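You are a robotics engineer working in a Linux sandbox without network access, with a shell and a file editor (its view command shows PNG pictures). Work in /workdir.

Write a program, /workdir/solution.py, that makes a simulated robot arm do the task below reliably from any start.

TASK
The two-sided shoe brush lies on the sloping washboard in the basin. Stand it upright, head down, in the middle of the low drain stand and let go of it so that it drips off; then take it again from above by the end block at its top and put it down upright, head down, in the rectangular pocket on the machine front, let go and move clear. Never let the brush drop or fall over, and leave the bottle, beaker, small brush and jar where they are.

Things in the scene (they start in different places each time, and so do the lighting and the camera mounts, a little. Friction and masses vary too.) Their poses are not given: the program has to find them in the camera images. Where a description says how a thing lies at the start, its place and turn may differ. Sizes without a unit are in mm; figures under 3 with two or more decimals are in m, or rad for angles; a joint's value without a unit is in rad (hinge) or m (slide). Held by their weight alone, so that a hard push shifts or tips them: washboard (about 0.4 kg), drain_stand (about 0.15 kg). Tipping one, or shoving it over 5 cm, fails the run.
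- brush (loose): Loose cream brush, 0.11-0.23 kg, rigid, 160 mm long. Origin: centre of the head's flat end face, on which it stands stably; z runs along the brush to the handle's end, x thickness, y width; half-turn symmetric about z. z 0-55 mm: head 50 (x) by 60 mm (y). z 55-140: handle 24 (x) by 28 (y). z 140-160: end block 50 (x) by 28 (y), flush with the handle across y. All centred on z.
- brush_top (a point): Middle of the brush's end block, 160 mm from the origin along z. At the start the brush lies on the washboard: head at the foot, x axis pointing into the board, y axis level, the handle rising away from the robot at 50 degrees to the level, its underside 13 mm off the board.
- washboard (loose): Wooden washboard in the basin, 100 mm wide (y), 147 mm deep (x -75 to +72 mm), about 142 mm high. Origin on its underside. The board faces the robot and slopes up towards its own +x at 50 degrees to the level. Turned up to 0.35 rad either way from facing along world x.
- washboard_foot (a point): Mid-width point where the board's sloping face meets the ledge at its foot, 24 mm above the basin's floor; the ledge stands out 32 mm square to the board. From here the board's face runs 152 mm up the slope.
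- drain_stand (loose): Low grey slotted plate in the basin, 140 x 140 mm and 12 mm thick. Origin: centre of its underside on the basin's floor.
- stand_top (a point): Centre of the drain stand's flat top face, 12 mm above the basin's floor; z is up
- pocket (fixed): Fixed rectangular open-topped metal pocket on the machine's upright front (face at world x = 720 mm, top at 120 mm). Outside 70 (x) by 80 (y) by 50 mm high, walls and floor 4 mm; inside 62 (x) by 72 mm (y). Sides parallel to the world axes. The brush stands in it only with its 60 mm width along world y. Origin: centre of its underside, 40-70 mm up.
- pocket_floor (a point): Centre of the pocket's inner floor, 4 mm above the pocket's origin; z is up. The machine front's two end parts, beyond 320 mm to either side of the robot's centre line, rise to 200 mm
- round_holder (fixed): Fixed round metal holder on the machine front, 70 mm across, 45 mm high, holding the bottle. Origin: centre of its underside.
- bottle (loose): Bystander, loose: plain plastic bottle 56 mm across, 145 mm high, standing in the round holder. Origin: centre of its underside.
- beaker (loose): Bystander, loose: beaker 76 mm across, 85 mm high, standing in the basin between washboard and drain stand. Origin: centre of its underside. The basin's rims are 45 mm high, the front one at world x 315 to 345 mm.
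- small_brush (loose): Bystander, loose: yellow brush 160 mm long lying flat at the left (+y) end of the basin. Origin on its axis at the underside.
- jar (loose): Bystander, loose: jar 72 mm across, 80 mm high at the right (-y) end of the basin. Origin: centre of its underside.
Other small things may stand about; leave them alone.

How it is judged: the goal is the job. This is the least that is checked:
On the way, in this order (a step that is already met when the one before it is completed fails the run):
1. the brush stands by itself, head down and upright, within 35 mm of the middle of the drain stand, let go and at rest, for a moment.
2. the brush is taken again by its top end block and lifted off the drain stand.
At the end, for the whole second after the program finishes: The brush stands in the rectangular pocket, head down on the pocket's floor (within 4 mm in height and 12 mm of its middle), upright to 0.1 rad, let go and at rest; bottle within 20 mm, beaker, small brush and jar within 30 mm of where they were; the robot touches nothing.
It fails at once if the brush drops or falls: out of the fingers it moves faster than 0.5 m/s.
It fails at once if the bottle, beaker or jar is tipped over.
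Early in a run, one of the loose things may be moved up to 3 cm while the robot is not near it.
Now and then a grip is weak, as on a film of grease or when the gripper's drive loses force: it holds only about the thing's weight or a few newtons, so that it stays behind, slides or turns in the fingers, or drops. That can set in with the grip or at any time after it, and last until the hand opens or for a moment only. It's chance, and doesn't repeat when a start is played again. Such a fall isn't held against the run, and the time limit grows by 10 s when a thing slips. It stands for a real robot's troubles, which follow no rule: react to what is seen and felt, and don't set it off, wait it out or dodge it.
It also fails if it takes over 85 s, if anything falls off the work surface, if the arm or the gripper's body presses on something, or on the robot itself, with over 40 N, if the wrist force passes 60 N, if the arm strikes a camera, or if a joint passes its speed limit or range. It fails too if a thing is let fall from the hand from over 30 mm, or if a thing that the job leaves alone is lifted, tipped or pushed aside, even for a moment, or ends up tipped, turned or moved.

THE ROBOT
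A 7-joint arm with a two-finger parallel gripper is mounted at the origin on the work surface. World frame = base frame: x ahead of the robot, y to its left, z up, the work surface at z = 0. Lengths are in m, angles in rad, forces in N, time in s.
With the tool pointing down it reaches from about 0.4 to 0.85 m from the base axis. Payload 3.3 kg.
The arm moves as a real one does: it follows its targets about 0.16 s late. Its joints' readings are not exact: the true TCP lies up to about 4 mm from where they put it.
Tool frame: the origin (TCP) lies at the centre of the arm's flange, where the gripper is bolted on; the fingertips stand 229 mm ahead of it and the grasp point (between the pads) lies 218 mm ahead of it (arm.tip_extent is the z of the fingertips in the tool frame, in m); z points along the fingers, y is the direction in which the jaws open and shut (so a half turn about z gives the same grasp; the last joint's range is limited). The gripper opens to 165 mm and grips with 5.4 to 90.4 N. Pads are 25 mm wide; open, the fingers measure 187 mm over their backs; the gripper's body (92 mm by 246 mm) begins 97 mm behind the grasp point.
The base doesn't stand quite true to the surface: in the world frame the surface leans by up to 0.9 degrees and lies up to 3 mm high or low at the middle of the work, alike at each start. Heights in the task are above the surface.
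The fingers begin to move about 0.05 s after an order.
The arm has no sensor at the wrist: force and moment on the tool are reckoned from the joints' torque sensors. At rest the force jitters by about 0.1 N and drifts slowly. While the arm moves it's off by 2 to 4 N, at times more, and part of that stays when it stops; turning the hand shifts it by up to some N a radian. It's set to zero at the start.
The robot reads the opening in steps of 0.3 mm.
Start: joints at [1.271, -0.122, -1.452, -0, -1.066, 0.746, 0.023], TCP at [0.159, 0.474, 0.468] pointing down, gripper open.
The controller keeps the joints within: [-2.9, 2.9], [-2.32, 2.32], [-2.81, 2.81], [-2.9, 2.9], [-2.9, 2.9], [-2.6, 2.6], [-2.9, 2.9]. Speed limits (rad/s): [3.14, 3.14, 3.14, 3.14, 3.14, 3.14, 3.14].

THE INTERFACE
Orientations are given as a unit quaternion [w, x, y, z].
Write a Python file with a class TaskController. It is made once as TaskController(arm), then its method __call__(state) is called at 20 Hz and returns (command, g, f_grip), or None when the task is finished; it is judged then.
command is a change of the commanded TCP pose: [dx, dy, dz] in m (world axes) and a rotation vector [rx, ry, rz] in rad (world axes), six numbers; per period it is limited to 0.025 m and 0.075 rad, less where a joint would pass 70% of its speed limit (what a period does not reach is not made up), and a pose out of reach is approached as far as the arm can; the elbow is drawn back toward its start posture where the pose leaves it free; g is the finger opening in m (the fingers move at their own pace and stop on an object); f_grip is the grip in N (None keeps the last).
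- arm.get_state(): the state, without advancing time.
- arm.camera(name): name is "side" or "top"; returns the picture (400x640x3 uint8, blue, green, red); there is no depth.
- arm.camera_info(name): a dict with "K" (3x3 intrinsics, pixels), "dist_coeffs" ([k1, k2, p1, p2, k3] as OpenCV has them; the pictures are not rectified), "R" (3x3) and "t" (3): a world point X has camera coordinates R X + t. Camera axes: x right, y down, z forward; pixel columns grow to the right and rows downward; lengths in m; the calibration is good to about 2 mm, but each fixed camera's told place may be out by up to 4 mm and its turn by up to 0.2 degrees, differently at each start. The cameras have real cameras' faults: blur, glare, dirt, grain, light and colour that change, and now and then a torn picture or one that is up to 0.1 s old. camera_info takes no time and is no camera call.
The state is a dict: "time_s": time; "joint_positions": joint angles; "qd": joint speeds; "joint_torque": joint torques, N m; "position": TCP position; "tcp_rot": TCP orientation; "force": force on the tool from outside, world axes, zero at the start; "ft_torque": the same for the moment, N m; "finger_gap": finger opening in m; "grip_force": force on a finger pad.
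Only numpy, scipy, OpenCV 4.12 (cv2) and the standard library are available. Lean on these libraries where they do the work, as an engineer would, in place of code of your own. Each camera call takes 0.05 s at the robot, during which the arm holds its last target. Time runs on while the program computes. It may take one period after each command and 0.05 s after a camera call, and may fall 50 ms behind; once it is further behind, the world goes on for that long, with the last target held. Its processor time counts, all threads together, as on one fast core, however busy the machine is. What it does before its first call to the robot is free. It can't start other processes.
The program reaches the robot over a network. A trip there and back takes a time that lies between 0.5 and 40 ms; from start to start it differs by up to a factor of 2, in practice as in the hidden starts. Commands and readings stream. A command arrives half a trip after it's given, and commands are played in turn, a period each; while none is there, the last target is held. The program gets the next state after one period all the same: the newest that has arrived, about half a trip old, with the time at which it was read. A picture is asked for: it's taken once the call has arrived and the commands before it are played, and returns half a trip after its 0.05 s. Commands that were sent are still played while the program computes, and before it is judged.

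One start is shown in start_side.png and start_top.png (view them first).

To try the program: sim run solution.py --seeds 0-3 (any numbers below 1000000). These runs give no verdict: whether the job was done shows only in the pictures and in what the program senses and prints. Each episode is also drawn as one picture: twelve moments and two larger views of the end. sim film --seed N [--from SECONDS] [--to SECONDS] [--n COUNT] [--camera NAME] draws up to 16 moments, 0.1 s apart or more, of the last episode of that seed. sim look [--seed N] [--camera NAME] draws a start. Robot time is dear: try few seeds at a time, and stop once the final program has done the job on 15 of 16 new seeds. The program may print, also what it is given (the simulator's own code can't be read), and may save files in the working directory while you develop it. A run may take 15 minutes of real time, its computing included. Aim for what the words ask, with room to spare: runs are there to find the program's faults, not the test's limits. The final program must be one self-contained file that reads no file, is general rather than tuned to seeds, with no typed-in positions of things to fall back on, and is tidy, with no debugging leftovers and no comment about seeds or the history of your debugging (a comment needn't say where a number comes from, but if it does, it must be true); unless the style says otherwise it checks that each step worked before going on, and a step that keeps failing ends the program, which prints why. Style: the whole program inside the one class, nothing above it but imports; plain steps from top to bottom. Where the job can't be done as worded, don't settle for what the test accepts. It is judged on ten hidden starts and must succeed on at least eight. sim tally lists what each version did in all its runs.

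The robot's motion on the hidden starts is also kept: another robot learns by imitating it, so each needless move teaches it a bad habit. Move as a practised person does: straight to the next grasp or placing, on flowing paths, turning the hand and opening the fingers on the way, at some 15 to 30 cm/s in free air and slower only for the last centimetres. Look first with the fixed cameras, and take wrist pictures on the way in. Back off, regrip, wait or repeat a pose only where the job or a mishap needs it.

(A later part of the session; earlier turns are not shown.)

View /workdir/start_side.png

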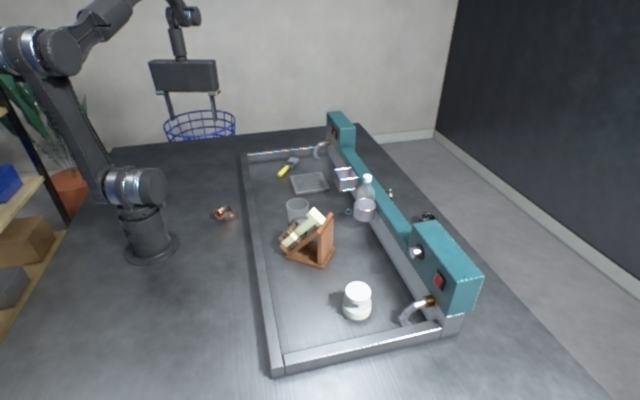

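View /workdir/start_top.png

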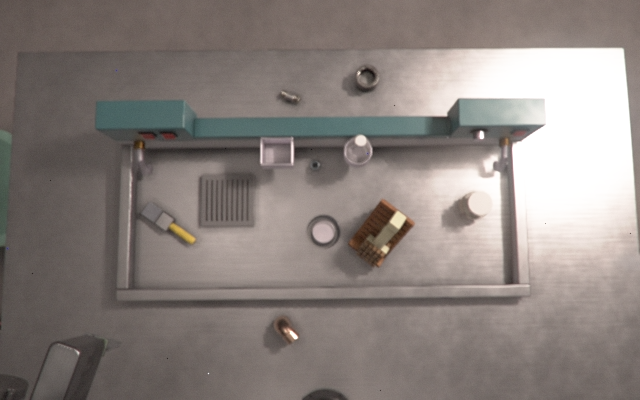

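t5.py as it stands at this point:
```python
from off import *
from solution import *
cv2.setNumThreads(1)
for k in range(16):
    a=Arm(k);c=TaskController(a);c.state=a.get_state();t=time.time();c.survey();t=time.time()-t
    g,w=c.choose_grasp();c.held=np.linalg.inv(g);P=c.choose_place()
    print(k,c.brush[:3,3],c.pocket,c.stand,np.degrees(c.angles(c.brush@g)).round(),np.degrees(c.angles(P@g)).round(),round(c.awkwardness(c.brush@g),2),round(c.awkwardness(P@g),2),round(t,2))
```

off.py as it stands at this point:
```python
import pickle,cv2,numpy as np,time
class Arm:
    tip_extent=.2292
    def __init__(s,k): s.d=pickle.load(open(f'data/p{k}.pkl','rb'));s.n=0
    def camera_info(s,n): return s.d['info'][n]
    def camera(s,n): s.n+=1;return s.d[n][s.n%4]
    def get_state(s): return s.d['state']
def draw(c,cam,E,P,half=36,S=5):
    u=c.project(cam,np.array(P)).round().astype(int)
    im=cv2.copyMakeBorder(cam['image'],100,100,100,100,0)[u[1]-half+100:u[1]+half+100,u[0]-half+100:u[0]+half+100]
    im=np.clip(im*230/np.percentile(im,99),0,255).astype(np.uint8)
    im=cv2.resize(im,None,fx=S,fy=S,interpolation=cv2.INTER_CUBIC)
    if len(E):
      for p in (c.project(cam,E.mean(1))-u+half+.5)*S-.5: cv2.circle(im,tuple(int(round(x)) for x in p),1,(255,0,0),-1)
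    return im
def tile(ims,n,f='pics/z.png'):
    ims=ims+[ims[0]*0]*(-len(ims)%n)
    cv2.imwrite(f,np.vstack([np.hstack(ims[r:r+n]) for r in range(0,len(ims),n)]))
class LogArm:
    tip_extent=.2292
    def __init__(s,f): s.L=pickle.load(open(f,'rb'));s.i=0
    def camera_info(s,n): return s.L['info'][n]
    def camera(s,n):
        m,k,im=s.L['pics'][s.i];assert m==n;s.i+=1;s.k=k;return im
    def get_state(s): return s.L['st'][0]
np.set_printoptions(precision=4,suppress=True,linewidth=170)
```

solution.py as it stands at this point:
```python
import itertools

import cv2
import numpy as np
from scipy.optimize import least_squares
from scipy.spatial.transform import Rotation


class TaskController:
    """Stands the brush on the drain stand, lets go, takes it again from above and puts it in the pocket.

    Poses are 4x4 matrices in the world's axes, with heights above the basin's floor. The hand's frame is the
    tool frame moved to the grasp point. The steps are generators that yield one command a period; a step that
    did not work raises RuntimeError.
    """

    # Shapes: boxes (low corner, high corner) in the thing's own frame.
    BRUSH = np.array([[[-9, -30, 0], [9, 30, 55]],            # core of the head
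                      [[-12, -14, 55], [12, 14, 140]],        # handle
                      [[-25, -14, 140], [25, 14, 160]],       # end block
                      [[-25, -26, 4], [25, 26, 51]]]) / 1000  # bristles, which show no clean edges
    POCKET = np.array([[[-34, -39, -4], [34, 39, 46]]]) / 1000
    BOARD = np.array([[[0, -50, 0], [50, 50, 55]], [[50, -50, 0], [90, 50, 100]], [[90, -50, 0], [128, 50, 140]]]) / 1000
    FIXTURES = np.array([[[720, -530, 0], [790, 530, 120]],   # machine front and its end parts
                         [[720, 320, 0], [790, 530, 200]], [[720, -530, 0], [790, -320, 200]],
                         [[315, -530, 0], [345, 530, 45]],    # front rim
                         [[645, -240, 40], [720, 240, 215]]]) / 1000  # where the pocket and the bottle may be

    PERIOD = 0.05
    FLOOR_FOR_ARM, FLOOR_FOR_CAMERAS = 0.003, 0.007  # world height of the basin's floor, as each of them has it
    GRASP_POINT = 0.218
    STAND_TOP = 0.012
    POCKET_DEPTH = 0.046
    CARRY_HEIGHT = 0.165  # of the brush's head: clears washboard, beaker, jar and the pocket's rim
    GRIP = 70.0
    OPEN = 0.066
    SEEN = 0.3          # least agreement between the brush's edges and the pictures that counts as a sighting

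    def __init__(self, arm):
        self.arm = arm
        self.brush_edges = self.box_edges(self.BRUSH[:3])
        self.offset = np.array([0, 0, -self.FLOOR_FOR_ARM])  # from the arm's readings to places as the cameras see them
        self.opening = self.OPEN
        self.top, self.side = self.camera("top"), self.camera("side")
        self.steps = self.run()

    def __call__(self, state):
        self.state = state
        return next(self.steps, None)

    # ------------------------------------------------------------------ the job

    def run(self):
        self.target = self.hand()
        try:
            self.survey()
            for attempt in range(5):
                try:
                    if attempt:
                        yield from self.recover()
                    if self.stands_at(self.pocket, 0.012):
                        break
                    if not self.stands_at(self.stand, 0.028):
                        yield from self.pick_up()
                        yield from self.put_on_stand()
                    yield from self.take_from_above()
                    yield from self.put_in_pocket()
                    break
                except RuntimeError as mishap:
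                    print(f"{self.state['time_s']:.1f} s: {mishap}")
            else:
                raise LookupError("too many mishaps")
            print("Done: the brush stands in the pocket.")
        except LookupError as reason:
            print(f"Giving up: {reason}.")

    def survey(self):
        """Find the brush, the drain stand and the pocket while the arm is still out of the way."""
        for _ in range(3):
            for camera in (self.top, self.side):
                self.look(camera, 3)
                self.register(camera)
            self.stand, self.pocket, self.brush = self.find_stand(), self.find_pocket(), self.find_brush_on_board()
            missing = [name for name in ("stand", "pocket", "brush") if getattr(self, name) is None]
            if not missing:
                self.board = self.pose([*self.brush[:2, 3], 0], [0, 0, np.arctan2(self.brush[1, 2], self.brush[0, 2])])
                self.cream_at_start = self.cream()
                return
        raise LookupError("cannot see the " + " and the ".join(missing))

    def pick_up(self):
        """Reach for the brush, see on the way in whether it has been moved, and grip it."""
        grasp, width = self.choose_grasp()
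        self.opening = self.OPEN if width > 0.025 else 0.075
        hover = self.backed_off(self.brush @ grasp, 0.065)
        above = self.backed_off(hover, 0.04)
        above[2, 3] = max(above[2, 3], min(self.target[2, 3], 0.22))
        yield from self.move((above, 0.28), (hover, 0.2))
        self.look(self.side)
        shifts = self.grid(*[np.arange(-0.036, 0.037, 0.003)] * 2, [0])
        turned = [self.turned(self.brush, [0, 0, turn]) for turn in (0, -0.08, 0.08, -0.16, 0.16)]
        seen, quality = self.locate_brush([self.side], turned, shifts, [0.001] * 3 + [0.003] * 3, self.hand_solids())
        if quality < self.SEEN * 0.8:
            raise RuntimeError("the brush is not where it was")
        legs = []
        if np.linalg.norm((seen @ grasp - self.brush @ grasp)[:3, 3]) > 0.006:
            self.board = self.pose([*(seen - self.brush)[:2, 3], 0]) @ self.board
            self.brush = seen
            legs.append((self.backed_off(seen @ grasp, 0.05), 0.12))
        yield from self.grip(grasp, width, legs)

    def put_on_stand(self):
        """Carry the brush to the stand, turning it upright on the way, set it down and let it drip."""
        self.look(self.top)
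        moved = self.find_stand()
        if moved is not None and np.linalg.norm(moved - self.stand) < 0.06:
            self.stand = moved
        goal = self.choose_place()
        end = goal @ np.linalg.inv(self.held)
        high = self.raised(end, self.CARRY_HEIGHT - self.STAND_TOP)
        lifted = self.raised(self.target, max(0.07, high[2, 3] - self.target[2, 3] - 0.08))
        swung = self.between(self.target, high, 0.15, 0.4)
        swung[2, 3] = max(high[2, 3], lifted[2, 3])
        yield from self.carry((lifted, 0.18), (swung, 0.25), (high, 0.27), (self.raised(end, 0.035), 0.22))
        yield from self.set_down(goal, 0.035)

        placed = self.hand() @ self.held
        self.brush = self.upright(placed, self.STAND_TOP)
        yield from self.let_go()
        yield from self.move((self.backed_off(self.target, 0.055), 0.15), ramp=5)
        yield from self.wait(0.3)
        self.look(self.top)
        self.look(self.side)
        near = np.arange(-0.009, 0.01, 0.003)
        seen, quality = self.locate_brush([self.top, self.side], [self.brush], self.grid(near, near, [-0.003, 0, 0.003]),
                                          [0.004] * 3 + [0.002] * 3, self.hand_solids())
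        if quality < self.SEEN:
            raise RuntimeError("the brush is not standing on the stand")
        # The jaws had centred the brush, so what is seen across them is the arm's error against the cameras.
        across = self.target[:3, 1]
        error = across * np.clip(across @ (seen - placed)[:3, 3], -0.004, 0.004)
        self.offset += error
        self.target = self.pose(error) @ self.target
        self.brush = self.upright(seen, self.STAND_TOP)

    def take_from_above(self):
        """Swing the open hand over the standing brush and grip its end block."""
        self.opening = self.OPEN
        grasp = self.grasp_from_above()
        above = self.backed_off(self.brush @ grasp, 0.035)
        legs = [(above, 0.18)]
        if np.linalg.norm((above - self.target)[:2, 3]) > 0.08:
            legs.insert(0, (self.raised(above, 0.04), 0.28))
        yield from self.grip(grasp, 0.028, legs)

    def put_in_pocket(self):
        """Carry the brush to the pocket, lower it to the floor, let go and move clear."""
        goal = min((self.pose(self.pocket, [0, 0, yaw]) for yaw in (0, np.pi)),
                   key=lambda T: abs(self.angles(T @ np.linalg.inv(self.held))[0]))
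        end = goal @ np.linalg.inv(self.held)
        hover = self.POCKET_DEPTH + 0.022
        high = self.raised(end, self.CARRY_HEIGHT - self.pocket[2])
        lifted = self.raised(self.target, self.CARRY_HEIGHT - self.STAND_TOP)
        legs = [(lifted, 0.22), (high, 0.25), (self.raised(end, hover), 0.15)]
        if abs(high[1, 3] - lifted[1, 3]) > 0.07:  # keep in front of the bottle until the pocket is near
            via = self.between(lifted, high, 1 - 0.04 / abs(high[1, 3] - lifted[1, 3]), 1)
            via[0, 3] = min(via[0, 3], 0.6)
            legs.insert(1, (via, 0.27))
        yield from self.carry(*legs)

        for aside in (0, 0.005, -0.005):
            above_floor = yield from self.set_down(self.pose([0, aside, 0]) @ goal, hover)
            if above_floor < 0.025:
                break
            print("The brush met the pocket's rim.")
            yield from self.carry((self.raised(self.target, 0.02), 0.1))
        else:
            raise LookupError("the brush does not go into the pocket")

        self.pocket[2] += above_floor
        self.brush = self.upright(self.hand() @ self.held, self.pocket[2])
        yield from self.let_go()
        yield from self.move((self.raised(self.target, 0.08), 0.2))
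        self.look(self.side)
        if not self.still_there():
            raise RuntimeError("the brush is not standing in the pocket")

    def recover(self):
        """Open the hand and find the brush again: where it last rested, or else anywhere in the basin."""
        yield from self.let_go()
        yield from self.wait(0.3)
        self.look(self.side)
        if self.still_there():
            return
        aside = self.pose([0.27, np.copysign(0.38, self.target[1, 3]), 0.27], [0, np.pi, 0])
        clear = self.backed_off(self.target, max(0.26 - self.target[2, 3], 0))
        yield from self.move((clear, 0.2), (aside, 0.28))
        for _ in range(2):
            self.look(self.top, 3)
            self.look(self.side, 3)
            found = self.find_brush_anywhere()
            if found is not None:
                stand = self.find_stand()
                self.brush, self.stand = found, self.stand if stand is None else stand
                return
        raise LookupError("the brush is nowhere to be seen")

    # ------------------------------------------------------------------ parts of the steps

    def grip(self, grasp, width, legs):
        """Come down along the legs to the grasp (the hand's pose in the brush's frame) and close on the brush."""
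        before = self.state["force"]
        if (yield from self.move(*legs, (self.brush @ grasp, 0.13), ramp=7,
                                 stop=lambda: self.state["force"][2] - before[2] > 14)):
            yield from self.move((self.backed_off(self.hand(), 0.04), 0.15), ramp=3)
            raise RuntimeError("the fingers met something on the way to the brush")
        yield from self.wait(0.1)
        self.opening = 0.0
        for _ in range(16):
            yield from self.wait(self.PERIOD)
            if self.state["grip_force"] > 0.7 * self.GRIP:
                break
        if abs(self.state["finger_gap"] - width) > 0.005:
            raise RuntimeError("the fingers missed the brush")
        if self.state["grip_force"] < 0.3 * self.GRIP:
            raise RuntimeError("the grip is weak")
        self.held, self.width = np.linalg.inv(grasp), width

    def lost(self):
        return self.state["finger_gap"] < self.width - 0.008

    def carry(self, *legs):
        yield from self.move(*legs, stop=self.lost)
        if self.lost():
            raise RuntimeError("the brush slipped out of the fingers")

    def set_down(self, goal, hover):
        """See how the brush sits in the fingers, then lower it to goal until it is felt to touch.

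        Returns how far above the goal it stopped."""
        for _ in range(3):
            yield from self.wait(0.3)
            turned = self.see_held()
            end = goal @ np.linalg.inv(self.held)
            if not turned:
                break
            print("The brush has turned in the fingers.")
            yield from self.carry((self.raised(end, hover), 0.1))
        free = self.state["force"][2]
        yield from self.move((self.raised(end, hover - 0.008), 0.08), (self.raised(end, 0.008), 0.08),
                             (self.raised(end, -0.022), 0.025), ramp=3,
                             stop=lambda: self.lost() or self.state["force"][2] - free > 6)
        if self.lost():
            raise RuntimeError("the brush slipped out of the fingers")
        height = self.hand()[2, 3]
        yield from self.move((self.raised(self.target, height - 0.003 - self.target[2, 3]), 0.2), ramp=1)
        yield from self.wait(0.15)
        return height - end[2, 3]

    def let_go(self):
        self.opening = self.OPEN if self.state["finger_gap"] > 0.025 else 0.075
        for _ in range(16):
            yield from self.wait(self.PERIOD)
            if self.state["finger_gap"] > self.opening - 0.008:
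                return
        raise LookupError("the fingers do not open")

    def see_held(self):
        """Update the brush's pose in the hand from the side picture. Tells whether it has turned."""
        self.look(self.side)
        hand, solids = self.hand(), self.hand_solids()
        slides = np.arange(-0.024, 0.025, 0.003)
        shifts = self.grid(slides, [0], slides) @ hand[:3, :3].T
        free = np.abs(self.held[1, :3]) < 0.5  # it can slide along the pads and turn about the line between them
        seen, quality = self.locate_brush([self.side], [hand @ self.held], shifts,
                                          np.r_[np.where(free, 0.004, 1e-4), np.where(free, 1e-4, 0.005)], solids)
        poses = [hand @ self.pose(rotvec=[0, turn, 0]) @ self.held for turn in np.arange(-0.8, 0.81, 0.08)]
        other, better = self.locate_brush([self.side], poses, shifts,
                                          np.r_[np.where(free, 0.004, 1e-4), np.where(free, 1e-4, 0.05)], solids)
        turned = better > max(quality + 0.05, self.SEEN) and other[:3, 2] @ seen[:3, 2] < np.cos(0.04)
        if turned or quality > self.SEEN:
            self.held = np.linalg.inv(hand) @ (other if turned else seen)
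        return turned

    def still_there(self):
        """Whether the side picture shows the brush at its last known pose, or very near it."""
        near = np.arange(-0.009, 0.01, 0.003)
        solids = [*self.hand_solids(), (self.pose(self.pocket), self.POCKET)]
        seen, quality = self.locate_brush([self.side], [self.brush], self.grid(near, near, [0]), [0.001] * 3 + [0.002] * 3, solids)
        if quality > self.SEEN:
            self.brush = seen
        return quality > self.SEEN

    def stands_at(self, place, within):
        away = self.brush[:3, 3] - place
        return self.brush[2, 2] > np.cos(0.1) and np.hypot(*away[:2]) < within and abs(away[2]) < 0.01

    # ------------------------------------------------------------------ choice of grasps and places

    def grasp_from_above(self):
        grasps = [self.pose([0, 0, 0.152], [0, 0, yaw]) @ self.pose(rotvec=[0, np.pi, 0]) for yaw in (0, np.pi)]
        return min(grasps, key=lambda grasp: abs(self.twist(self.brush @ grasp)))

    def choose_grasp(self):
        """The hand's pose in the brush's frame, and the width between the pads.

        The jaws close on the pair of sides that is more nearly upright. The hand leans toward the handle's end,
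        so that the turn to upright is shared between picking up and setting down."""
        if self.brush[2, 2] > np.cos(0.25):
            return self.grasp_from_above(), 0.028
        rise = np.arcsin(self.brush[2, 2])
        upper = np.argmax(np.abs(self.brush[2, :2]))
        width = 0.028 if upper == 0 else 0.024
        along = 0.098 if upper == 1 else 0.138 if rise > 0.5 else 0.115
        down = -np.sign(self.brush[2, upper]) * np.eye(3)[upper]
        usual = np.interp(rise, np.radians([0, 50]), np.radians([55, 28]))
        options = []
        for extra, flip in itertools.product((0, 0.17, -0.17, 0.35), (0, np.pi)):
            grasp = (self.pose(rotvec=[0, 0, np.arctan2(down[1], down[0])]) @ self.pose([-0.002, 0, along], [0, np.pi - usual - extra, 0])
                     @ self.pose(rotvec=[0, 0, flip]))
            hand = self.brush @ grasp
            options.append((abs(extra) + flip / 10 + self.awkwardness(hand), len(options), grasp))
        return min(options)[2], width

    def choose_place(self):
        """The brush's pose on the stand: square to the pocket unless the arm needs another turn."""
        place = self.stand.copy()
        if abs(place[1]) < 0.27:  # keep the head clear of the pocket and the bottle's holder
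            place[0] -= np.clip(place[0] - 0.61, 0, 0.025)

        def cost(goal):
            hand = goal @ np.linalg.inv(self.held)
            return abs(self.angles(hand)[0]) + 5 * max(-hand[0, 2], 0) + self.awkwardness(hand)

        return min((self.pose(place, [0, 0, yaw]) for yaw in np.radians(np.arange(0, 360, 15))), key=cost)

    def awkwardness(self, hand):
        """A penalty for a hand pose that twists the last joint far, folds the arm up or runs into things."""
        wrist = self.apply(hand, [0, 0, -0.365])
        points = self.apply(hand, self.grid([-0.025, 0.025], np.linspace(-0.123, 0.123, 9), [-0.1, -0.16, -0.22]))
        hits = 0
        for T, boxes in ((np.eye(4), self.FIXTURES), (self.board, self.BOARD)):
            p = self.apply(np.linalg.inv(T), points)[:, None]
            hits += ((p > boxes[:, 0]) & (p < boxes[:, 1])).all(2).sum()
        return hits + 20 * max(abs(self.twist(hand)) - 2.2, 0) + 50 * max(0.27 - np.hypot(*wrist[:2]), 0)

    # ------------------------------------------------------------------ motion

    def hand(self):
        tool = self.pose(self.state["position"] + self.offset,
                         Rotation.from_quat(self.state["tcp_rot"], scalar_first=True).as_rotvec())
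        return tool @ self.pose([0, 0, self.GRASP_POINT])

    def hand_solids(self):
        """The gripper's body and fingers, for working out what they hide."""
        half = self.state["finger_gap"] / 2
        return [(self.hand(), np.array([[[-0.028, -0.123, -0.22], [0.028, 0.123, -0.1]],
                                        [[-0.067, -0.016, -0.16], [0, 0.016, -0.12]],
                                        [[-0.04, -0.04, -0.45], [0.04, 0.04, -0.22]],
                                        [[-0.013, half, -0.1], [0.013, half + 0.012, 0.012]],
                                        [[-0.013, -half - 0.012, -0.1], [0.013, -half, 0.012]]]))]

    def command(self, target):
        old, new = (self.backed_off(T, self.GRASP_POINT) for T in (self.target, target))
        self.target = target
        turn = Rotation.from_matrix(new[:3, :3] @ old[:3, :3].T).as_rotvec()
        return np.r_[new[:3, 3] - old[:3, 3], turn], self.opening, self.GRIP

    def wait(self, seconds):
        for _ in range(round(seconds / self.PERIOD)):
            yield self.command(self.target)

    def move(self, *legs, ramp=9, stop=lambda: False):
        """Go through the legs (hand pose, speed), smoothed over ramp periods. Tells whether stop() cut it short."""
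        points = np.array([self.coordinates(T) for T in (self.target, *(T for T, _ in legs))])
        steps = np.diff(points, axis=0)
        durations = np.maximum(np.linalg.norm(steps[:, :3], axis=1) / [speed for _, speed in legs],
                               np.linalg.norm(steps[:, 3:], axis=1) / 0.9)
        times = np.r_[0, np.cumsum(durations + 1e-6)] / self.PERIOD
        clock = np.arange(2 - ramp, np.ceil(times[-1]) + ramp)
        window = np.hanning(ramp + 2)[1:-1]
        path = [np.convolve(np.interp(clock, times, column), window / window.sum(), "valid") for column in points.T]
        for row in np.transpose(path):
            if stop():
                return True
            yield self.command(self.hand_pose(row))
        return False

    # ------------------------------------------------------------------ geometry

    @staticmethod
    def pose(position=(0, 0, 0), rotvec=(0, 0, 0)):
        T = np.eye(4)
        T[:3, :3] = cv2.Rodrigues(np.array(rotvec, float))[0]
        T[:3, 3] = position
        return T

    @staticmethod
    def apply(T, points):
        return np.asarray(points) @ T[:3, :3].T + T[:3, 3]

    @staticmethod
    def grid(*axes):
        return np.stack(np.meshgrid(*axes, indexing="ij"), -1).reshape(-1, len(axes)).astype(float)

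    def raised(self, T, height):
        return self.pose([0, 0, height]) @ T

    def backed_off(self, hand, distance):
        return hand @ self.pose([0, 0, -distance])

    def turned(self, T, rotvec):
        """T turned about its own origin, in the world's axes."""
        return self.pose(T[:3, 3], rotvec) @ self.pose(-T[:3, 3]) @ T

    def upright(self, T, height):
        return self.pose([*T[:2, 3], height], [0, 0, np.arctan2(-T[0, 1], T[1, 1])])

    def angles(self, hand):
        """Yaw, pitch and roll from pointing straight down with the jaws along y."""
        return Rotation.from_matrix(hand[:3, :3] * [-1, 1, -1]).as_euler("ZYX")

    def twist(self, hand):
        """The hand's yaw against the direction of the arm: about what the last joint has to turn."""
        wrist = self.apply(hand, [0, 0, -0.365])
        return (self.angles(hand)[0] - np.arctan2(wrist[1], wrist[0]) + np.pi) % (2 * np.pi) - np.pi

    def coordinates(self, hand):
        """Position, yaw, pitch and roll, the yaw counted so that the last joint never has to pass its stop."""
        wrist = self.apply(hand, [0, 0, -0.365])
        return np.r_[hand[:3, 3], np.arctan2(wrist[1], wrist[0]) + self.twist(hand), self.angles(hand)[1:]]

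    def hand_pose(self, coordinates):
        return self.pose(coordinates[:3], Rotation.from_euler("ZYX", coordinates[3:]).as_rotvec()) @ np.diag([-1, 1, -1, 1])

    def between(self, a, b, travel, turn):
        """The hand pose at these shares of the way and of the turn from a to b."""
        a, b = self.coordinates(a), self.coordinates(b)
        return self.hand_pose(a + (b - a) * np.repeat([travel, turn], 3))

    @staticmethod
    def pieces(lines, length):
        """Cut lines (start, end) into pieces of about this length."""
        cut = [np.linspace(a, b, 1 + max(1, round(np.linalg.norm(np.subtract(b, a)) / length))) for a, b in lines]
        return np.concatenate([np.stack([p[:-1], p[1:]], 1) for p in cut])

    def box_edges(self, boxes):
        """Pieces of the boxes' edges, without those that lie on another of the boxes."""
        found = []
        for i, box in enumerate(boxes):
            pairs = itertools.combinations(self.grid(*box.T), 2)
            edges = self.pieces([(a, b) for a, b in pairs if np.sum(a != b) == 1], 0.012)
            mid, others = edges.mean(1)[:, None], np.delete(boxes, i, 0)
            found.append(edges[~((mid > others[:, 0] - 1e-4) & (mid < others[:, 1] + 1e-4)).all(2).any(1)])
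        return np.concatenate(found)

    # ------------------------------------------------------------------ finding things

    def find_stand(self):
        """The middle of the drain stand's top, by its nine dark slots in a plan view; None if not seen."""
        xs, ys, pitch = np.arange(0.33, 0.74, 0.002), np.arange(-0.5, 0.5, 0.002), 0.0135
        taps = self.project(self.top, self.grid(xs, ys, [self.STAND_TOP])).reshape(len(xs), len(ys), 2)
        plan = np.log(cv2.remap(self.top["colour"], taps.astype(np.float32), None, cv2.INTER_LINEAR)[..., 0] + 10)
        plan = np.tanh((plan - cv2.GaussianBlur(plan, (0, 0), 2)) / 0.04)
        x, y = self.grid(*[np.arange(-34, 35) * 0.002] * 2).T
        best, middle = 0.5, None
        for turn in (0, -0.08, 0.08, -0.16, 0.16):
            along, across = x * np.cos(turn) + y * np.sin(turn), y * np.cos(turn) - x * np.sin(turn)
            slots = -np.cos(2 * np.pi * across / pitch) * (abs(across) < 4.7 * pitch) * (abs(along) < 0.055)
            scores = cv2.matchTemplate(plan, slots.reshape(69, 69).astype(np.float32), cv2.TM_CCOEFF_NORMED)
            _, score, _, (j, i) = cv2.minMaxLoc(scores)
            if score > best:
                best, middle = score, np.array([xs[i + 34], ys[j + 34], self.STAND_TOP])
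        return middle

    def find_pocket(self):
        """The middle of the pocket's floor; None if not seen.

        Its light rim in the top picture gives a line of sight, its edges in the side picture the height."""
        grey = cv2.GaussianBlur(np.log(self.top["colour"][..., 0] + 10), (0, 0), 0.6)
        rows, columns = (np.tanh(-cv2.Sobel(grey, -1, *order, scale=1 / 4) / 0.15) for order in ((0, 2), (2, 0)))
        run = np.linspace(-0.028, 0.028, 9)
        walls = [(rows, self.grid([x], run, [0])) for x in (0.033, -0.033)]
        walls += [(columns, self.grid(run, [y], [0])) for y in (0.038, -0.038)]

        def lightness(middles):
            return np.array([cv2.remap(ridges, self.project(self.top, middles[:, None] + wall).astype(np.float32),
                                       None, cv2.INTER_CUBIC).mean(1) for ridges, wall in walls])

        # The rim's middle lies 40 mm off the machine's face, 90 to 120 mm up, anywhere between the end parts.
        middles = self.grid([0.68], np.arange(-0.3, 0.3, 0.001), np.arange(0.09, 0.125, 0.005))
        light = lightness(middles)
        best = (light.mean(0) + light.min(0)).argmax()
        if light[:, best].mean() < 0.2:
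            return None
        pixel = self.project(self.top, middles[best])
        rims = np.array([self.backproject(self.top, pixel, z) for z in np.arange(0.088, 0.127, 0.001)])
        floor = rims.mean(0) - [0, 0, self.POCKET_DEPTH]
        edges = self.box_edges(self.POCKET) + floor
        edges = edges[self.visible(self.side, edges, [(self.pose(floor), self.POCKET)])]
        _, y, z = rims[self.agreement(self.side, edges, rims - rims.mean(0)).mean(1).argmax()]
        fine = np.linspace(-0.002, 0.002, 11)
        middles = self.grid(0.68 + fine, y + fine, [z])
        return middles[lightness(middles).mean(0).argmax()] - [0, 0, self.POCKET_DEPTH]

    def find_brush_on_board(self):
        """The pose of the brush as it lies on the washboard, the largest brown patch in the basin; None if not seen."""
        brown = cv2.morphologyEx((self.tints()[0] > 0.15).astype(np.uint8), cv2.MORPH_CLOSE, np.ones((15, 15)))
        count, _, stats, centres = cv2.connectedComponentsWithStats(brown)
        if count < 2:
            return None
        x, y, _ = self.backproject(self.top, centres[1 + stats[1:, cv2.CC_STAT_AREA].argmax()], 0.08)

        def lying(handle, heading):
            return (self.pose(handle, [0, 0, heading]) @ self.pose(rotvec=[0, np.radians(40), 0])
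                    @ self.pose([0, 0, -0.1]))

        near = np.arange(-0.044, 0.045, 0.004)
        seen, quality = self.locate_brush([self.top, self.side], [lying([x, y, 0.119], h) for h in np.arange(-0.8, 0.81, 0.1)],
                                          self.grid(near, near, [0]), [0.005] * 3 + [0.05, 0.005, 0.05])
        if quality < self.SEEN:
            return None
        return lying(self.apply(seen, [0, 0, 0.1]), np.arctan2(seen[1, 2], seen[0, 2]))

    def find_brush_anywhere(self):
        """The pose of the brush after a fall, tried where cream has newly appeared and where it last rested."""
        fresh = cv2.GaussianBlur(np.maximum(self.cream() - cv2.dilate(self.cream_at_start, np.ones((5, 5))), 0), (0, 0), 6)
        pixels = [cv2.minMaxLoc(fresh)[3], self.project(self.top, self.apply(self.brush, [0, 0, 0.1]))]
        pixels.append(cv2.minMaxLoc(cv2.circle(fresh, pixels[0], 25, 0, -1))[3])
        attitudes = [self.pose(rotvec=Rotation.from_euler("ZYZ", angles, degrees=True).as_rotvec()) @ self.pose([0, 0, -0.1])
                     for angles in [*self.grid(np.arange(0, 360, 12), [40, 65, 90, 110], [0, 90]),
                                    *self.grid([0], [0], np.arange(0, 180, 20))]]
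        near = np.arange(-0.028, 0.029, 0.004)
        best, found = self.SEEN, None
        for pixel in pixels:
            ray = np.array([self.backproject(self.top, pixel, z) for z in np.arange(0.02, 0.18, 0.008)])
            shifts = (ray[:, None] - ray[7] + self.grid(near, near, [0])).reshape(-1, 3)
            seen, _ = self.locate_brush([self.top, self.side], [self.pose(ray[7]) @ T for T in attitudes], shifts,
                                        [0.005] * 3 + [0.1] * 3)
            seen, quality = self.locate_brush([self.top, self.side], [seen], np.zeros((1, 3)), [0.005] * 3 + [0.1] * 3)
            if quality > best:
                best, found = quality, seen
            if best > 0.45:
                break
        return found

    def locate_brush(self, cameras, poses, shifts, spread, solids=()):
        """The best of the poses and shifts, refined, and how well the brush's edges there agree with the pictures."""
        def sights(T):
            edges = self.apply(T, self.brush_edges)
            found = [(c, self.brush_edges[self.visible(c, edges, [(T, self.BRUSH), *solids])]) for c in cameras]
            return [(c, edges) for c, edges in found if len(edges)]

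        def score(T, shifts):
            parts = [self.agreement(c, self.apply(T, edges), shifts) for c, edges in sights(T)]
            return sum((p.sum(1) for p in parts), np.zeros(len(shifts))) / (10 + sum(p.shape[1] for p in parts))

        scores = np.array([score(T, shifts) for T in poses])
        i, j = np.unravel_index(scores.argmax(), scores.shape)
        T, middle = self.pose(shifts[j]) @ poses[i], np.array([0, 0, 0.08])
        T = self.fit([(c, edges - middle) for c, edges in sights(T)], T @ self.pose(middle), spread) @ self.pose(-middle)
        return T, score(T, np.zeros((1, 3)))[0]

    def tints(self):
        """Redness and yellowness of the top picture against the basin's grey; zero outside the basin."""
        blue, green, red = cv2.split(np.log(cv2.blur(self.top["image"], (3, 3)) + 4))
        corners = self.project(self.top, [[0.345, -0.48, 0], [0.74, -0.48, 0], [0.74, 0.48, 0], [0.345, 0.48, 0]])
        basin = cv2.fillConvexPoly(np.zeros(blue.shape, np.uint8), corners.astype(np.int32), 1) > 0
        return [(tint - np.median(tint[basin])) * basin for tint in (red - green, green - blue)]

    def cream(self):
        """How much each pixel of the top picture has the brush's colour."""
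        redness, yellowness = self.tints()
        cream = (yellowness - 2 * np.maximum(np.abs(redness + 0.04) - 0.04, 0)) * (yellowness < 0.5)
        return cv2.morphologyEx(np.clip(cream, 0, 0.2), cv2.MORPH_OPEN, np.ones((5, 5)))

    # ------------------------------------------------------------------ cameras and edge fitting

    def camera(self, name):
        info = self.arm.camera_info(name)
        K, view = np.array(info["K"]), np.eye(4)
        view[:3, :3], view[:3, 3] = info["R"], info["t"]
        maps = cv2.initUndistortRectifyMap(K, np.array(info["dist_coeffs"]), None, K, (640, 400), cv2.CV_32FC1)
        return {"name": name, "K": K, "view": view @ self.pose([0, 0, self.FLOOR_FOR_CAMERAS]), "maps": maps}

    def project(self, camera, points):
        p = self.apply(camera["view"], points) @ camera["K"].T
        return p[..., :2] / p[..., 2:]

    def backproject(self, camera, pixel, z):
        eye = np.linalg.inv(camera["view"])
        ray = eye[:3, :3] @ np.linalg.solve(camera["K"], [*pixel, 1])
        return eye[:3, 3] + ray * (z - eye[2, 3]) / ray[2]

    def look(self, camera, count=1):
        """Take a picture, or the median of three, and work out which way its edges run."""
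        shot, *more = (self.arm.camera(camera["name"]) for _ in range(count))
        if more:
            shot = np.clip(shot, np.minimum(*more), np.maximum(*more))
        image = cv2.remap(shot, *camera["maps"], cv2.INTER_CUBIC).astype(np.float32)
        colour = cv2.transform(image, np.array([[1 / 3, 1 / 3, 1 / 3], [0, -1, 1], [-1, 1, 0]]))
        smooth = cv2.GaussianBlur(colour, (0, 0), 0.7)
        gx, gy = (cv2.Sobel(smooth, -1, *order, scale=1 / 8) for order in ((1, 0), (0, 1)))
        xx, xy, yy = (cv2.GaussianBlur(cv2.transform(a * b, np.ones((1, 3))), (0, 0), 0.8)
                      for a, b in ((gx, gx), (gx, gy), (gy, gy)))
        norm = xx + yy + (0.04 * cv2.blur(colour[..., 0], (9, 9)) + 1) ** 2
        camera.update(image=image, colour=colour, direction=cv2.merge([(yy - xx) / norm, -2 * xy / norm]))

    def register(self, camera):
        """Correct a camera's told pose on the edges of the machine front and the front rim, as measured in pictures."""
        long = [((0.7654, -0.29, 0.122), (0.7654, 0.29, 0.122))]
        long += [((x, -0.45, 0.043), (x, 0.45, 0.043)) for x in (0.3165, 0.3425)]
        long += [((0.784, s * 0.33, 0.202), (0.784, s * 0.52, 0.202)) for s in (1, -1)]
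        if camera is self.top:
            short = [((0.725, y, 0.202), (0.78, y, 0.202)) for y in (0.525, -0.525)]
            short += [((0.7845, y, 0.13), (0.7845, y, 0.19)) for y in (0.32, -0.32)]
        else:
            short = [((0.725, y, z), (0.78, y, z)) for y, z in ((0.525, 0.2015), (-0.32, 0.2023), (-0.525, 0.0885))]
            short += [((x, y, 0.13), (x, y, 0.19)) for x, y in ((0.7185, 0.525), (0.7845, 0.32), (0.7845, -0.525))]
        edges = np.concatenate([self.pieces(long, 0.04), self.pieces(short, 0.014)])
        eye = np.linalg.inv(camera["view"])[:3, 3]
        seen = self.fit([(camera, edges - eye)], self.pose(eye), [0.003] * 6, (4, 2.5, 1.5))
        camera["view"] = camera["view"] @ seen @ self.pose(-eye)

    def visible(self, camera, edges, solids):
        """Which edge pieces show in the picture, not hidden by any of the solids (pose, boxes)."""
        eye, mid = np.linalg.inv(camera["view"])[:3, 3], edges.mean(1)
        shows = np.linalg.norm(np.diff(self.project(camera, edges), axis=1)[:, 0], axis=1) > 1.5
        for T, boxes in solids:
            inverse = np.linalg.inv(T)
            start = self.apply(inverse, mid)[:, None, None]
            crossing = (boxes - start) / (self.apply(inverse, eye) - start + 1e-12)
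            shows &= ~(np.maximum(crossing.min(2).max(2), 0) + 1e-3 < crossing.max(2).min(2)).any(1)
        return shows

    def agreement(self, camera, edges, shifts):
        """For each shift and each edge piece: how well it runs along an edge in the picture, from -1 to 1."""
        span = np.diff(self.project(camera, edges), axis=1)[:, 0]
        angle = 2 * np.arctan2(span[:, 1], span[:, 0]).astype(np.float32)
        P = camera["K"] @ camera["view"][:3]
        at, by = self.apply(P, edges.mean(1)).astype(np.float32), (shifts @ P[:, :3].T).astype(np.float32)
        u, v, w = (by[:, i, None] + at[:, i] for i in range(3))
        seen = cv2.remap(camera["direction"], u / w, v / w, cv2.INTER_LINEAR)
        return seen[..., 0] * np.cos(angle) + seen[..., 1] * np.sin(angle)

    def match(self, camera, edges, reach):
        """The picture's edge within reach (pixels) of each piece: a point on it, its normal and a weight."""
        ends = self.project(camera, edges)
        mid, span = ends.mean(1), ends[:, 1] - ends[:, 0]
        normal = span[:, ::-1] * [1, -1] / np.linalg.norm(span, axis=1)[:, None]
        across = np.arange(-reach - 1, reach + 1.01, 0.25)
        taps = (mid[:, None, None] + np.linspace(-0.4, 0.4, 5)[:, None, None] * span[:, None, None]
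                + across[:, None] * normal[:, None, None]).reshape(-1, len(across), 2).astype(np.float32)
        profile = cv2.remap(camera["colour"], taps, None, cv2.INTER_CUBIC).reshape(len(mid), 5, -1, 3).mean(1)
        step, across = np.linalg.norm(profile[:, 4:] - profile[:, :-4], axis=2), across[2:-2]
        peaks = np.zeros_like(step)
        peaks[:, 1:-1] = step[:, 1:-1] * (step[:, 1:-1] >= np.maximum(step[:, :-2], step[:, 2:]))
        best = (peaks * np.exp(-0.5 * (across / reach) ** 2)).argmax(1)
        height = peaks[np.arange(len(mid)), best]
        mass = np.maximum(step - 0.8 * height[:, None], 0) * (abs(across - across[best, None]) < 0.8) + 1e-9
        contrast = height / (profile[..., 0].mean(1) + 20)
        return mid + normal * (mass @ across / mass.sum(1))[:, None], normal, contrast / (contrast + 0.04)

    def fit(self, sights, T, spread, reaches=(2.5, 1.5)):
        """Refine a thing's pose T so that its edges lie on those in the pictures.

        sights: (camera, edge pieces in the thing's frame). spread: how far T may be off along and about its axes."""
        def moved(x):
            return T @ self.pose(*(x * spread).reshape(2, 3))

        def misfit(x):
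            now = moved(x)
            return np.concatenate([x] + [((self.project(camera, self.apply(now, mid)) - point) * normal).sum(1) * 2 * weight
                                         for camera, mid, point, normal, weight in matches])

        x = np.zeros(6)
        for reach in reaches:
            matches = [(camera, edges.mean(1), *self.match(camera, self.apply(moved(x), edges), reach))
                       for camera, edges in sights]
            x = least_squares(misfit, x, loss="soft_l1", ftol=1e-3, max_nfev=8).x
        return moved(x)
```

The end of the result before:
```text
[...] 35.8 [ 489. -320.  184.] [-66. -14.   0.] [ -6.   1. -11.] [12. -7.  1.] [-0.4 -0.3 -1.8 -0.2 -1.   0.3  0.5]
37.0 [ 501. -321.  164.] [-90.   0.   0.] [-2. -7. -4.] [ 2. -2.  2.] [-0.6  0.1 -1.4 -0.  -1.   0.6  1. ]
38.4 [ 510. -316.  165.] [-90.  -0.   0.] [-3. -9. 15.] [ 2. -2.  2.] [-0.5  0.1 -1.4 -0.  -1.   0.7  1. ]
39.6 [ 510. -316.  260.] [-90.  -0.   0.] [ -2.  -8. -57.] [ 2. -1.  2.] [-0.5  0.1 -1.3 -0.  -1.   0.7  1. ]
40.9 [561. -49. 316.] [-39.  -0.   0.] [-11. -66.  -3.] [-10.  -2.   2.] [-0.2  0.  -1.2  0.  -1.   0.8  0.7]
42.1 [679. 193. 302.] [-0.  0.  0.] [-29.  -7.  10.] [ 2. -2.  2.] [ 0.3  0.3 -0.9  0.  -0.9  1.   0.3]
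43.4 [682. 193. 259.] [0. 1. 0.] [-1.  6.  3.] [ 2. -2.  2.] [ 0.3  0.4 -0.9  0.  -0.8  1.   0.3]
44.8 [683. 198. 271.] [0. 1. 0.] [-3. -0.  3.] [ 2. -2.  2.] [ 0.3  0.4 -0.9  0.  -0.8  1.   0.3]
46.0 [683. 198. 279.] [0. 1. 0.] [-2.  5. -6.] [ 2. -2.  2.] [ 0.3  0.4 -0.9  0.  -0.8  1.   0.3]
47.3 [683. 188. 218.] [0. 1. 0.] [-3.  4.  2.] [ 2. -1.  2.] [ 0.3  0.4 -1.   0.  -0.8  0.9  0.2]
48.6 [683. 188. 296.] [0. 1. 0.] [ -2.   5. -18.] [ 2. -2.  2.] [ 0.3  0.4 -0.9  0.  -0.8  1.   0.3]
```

```bash
cd /workdir; python3 - <<'E'
s=open('solution.py').read()
def rep(a,b):
    global s
    assert s.count(a)==1,a
    s=s.replace(a,b)
rep('''        for row in np.transpose(path):
            if stop():
                return True
            yield self.command(self.hand_pose(row))
        return False
''','''        before, fastest = self.state["force"], 0
        for row in np.transpose(path):
            if stop():
                return True
            if np.linalg.norm(self.state["force"]) > max(np.linalg.norm(before) + 5, 24):
                self.give_way()
                raise LookupError("the arm ran into something")
            fastest = max(fastest, np.abs(self.state["qd"]).max())
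            yield self.command(self.hand_pose(row))
        if fastest > 1.8:  # a joint may have been held to its top speed: make up what was not reached
            yield from self.wait(0.4)
            self.target = self.hand()
            return (yield from self.move((legs[-1][0], 0.1), ramp=5, stop=stop))
        return False
''')
rep("                self.give_way()\n","                yield from self.yield_to_contact()\n".replace("yield_to_contact","ease_off"))
rep('''        before, fastest = self.state["force"], 0
''','''        too_hard, fastest = max(np.linalg.norm(self.state["force"]) + 8, 25), 0
''')
rep("> max(np.linalg.norm(before) + 5, 24):","> too_hard:")
rep('''    def move(self, *legs''','''    def ease_off(self, press=0.0):
        """Take the target back to where a contact has stopped the hand, or to press (m) below it."""
        stopped = self.hand()[:3, 3] - [0, 0, press]
        for _ in range(3):
            yield self.command(self.pose(np.clip(stopped - self.target[:3, 3], -0.014, 0.014)) @ self.target)

    def move(self, *legs''')
rep('''        height = self.hand()[2, 3]
        yield from self.move((self.raised(self.target, height - 0.003 - self.target[2, 3]), 0.2), ramp=1)
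        yield from self.wait(0.15)
        return height - end[2, 3]
''','''        above = self.hand()[2, 3] - end[2, 3]
        yield from self.ease_off(0.003)
        return above
''')
rep('''            yield from self.move((self.backed_off(self.hand(), 0.04), 0.15), ramp=3)
''','''            yield from self.ease_off()
            yield from self.move((self.backed_off(self.target, 0.04), 0.15), ramp=5)
''')
rep('''        legs = [(above, 0.18)]
        if np.linalg.norm((above - self.target)[:2, 3]) > 0.08:
            legs.insert(0, (self.raised(above, 0.04), 0.28))
        yield from self.grip(grasp, 0.028, legs)
''','''        if np.linalg.norm((above - self.target)[:2, 3]) > 0.08 or above[:3, 1] @ self.target[:3, 1] < 0.9:
            high = self.raised(above, 0.04)  # the fingers do not straddle the brush: go over its top
            yield from self.move((self.raised(self.target, max(high[2, 3] - self.target[2, 3], 0)), 0.2), (high, 0.28))
        yield from self.grip(grasp, 0.028, [(above, 0.18)])
''')
rep('''        self.look(self.side)
        hand, solids = self.hand(), self.hand_solids()
''','''        hand, solids = self.hand(), self.hand_solids()
        if abs(hand[:3, 1] @ self.side["view"][2, :3]) < 0.4:  # the camera is looking along the pads
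            return False
        self.look(self.side)
''')
rep('''            options.append((abs(extra) + flip / 10 + self.awkwardness(hand), len(options), grasp))
        return min(options)[2], width
''','''            options.append((abs(extra) + flip / 10 + self.awkwardness(hand), grasp))
        cost, grasp = min(options, key=lambda option: option[0])
        if cost > 10:
            raise LookupError("the brush lies where the hand cannot get at it")
        return grasp, width
''')
rep('''        points = self.apply(hand, self.grid([-0.025, 0.025], np.linspace(-0.123, 0.123, 9), [-0.1, -0.16, -0.22]))
        hits = 0
        for T, boxes in ((np.eye(4), self.FIXTURES), (self.board, self.BOARD)):
            p = self.apply(np.linalg.inv(T), points)[:, None]
            hits += ((p > boxes[:, 0]) & (p < boxes[:, 1])).all(2).sum()
        return hits + 20 * max(abs(self.twist(hand)) - 2.2, 0) + 50 * max(0.27 - np.hypot(*wrist[:2]), 0)
''','''        points = self.apply(hand, np.r_[self.grid([-0.03, 0.03], np.linspace(-0.13, 0.13, 9), np.linspace(-0.28, -0.1, 6)),
                                        self.grid([-0.06, 0, 0.06], [-0.06, 0, 0.06], np.linspace(-0.5, -0.3, 6))])
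        cost = 20 * max(abs(self.twist(hand)) - 2.2, 0) + 50 * max(0.27 - np.hypot(*wrist[:2]), 0)
        for T, boxes, penalty in ((np.eye(4), self.FIXTURES, 10), (self.board, self.BOARD, 10), (np.eye(4), self.HOLDERS, 1)):
            p = self.apply(np.linalg.inv(T), points)[:, None]
            cost += penalty * ((p > boxes[:, 0]) & (p < boxes[:, 1])).all(2).any()
        return cost
''')
rep('''                         [[315, -530, 0], [345, 530, 45]],    # front rim
                         [[645, -240, 40], [720, 240, 215]]]) / 1000  # where the pocket and the bottle may be
''','''                         [[315, -530, 0], [345, 530, 45]]]) / 1000  # front rim
    HOLDERS = np.array([[[645, -240, 40], [720, 240, 215]]]) / 1000  # where the pocket and the bottle may be
''')
rep("for extra, flip in itertools.product((0, 0.17, -0.17, 0.35), (0, np.pi)):","for extra, flip in itertools.product((0, 0.17, -0.17, 0.35, -0.35), (0, np.pi)):")
i=s.index("        best, found = self.SEEN, None");j=s.index("    def locate_brush")
s=s[:i]+'''        cameras, spread, best, found = [self.top, self.side], [0.005] * 3 + [0.1] * 3, 0.37, None
        for pixel in pixels:
            for _ in range(2):  # the second search is centred on what the first one found
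                ray = np.array([self.backproject(self.top, pixel, z) for z in np.arange(0.02, 0.18, 0.008)])
                shifts = (ray[:, None] - ray[7] + self.grid(near, near, [0])).reshape(-1, 3)
                seen, _ = self.locate_brush(cameras, [self.pose(ray[7]) @ T for T in attitudes], shifts, spread)
                seen, quality = self.locate_brush(cameras, [seen], np.zeros((1, 3)), spread)
                if quality > best:
                    best, found = quality, seen
                if best > 0.45:
                    return found
                if quality < 0.25:
                    break
                pixel = self.project(self.top, self.apply(seen, [0, 0, 0.08]))
        return found

'''+s[j:]
rep("[[0.345, -0.48, 0], [0.74, -0.48, 0], [0.74, 0.48, 0], [0.345, 0.48, 0]]","[[0.3, -0.5, 0], [0.74, -0.5, 0], [0.74, 0.5, 0], [0.3, 0.5, 0]]")
rep("zero outside the basin","zero beyond its rims")
open('solution.py','w').write(s)
E
python3 t5.py | cut -c1-30,78-
cat > t7.py <<'E'
from off import *
from solution import *
import sys
cv2.setNumThreads(1)
for f in sys.argv[1:]:
    a=LogArm(f);c=TaskController(a);c.state=a.L['st'][0];c.survey();print(f,c.brush[:3,3])
    P=a.L['pics'];i=next(i for i in range(7,len(P)) if [p[0] for p in P[i:i+3]]==['top']*3);a.i=i
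    c.look(c.top,3);c.look(c.side,3);t=time.time();c.brush=c.find_brush_anywhere();print(c.brush[:3,2:].T,time.time()-t)
    try:
        g,w=c.choose_grasp();c.held=np.linalg.inv(g);print(w,np.degrees(c.angles(c.brush@g)),c.awkwardness(c.brush@g),np.degrees(c.angles(c.choose_place()@g)))
    except LookupError as e: print(e)
E
python3 t7.py logs/r1[5-7].pkl
mk(){ (cat solution.py logw.py inj.py; echo "MODE,WHICH,WHEN,LEN=$1") > dev.py; }; mk "'weak',1,(2,12),70"
sim run dev.py --seeds 18-20 | grep -v -e printed | sed 's/(forces.*limit)//'
```

```text
0 [ 0.5081 -0.2342  0.0429] [ 8.  12.   0.] [  0. -28.   0.] 0 0 0.43
1 [0.4372 0.1546 0.0433] [0.682.  0.] [  0. -28.   0.] 0 0 0.5
2 [0.5046 0.2425 0.0428] [ 0.6. 12.  0.] [  0. -28.   0.] 0 0 0.44
3 [ 0.4433 -0.1604  0.041 ] [0 12.   0.] [  0. -28.   0.] 0 0 0.4
4 [ 0.4743 -0.2162  0.0416] [ 9.  12.  -0.] [  0. -28.   0.] 0 0 0.44
5 [0.4638 0.1206 0.0432] [0.672.  0.] [  0. -28.   0.] 0 0 0.46
6 [ 0.5368 -0.2109  0.0398] [ 7.  12.   0.] [  0. -28.   0.] 0 0 0.43
7 [0.5262 0.3472 0.0418] [0.68 12.  -0.] [  0. -28.   0.] 0 0 0.38
8 [ 0.5158 -0.0204  0.0426] [02.  0.] [  0. -28.   0.] 0 0 0.42
9 [0.406  0.2789 0.0433] [ 0.6. 12.  0.] [  0. -28.   0.] 0 0 0.47
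10 [ 0.4165 -0.1952  0.0427] [4. 12.  0.] [  0. -28.   0.] 0 0 0.33
11 [ 0.4801 -0.2197  0.0427] [  12.  -0.] [  0. -28.   0.] 0 0 0.34
12 [0.4726 0.1442 0.0427] [0.612.  0.] [  0. -28.   0.] 0 0 0.32
13 [0.4794 0.1116 0.0444] [0.612. -0.] [  0. -28.   0.] 0 0 0.33
14 [0.481  0.2258 0.0414] [0.612. -0.] [  0. -28.   0.] 0 0 0.33
15 [ 0.4667 -0.0134  0.0442] [27.  12.   0.] [  0. -28.   0.] 0 0 0.33
logs/r15.pkl [0.4811 0.2259 0.0414]
[[-0.4885 -0.8725 -0.0111]
 [ 0.5807 -0.083   0.0293]] 4.208145618438721
0.028 [-119.4884   35.638    -0.4208] 0 [  0. -55.   0.]
logs/r16.pkl [ 0.439  -0.299   0.0397]
[[-0.9998 -0.0144 -0.0164]
 [ 0.5899  0.0293  0.0269]] 3.175401449203491
0.028 [  1.0025 -26.1978  -0.4102] 0 [90.     64.7403  0.    ]
logs/r17.pkl [ 0.5083 -0.0061  0.0422]
[[-0.8887 -0.3684 -0.2731]
 [ 0.4988 -0.3137  0.0566]] 5.940516471862793
0.024 [-159.3084   50.8203   -3.0595] 0 [ -0. -55.   0.]
seed 18: ran (17.93 s, 0.07 s of it while the program computed)
  peaks : {'wrist_N': 11.03, 'joint_speed': 0.35}
    /workdir/logs/r20.pkl
    stand [ 458. -118.   12.]
    pocket [ 678.4 -117.1   48. ]
    0.0 find_brush_on_board q=0.57 [416.7 249.6  42.4] d [ 4.3 14.1  0. ] [ -1.4   0.1 -11.4]
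    2.7 pick_up q=0.54 [416.9 252.   41.2] d [ 0.2  2.3 -1.2] [-0. -0. -0.]
    stand [460. -88.  12.]
    inject at 11
    4.7 LOW GRIP 5.4
    7.1 see_held q=0.51 [465.9 -87.9  48.7] d [ 5.   0.  -1.4] [ 0.  -0.1  0. ]
    7.1 see_held q=0.51 [466.6 -87.9  48.7] d [ 5.8  0.  -1.5] [ 0.  -0.6  0. ]
    touch 1.0 [ 0.9  0.8 10.5] offset [ 0.  0. -3.]
    9.5 put_on_stand q=0.54 [464.6 -88.8  15.2] d [-1.5 -0.9  3.2] [-0.  0. -0.]
    13.8 see_held q=0.43 [ 676.5 -116.7  116.7] d [-2.5 -0.  -0.3] [-0.  0. -0.]
    13.8 see_held q=0.43 [ 676.2 -116.7  116.7] d [-2.9 -0.  -0.3] [-0.   0.2  0. ]
    touch -0.7 [ 0.3 -0.6  9.3] offset [ 0.  -0.9 -3. ]
    16.6 still_there q=0.45 [ 679.9 -116.6   48.5] d [-1.  -0.   1.2] [-0.  0.  0.]
    Done: the brush stands in the pocket.
seed 19: ran (18.65 s, 0.12 s of it while the program computed)
  peaks : {'wrist_N': 11.41, 'joint_speed': 0.39}
    /workdir/logs/r19.pkl
    stand [444. -76.  12.]
    pocket [ 680.  -115.4   64. ]
    0.0 find_brush_on_board q=0.60 [476.1 149.3  41.7] d [17.8 42.7 -0.7] [  0.1  -0.3 -27.7]
    3.2 pick_up q=0.59 [481.1 155.4  41.4] d [ 5.2  5.9 -0.5] [-0.1 -0.2 -4.6]
    stand [464. -64.  12.]
    inject at 8
    5.1 LOW GRIP 5.4
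    7.2 see_held q=0.40 [469.4 -63.4  50.6] d [4.6 0.  0.5] [ 0.  -0.1  0. ]
    7.2 see_held q=0.55 [492.1 -63.3  51.3] d [27.3  0.1  1.1] [ 0.  -9.5  0. ]
    The brush has turned in the fingers.
    8.2 see_held q=0.57 [465.5 -63.9  48.5] d [-0.2 -0.   0.1] [ 0.  -0.1  0. ]
    8.2 see_held q=0.57 [466.  -63.9  48.6] d [ 0.3 -0.   0.2] [ 0.  -0.4  0. ]
    touch 0.8 [-2.9  0.7  7.9] offset [ 0.  0. -3.]
    10.5 put_on_stand q=0.62 [467.3 -64.2  13.7] d [-0.7 -0.1  1.7] [-0. -0. -0.]
    14.5 see_held q=0.56 [ 677.8 -115.   132.1] d [-2.3 -0.  -1.3] [ 0.  -0.1 -0. ]
    14.5 see_held q=0.56 [ 678.2 -115.   132.1] d [-1.9 -0.  -1.3] [ 0.  -0.3 -0. ]
    touch 0.3 [-2.4  0.8  7.5] offset [ 0.  -0.1 -3. ]
    17.3 still_there q=0.52 [ 681.2 -114.9   64.3] d [-0.9  0.2 -0.1] [-0. -0. -0.]
    Done: the brush stands in the pocket.
seed 20: ran (18.32 s, 0.06 s of it while the program computed)
  peaks : {'wrist_N': 12.25, 'joint_speed': 0.31}
    /workdir/logs/r18.pkl
    stand [ 508. -162.   12.]
    pocket [679.6  75.9  71. ]
    0.0 find_brush_on_board q=0.61 [399.1 213.3  42.2] d [ 5.4 19.2 -0.2] [ 0.  -0.1 -6. ]
    2.6 pick_up q=0.57 [401.3 219.2  41.6] d [ 2.4  5.8 -0.7] [-0.1 -0.2 -4.6]
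    stand [ 508. -186.   12.]
    inject at 5
    4.2 LOW GRIP 8.0
    7.3 see_held q=0.58 [ 511.8 -186.    47.4] d [ 2.6 -0.  -3.1] [-0.   0.1 -0. ]
    7.3 see_held q=0.58 [ 511.5 -186.    47.4] d [ 2.3 -0.  -3.1] [-0.   0.2 -0. ]
    touch 0.4 [-0.1  0.5 12.1] offset [ 0.  0. -3.]
    9.7 put_on_stand q=0.66 [ 512.6 -188.2   14.4] d [-0.6 -1.3  2.4] [-0. -0. -0.]
    14.2 see_held q=0.56 [677.4  74.7 142.3] d [-2.6  0.   1.3] [ 0. -0. -0.]
    14.2 see_held q=0.56 [677.4  74.7 142.3] d [-2.6  0.   1.3] [ 0. -0. -0.]
    touch 0.3 [ 1.8 -0.  11.2] offset [ 0.  -1.3 -3. ]
    16.9 still_there q=0.52 [680.9  77.   71.3] d [-0.9  0.3  0.1] [-0. -0. -0.]
    Done: the brush stands in the pocket.
seed 18 drawn, picture: /workdir/pics/film_37_18.png
seed 19 drawn, picture: /workdir/pics/film_37_19.png
seed 20 drawn, picture: /workdir/pics/film_37_20.png
3 run
```

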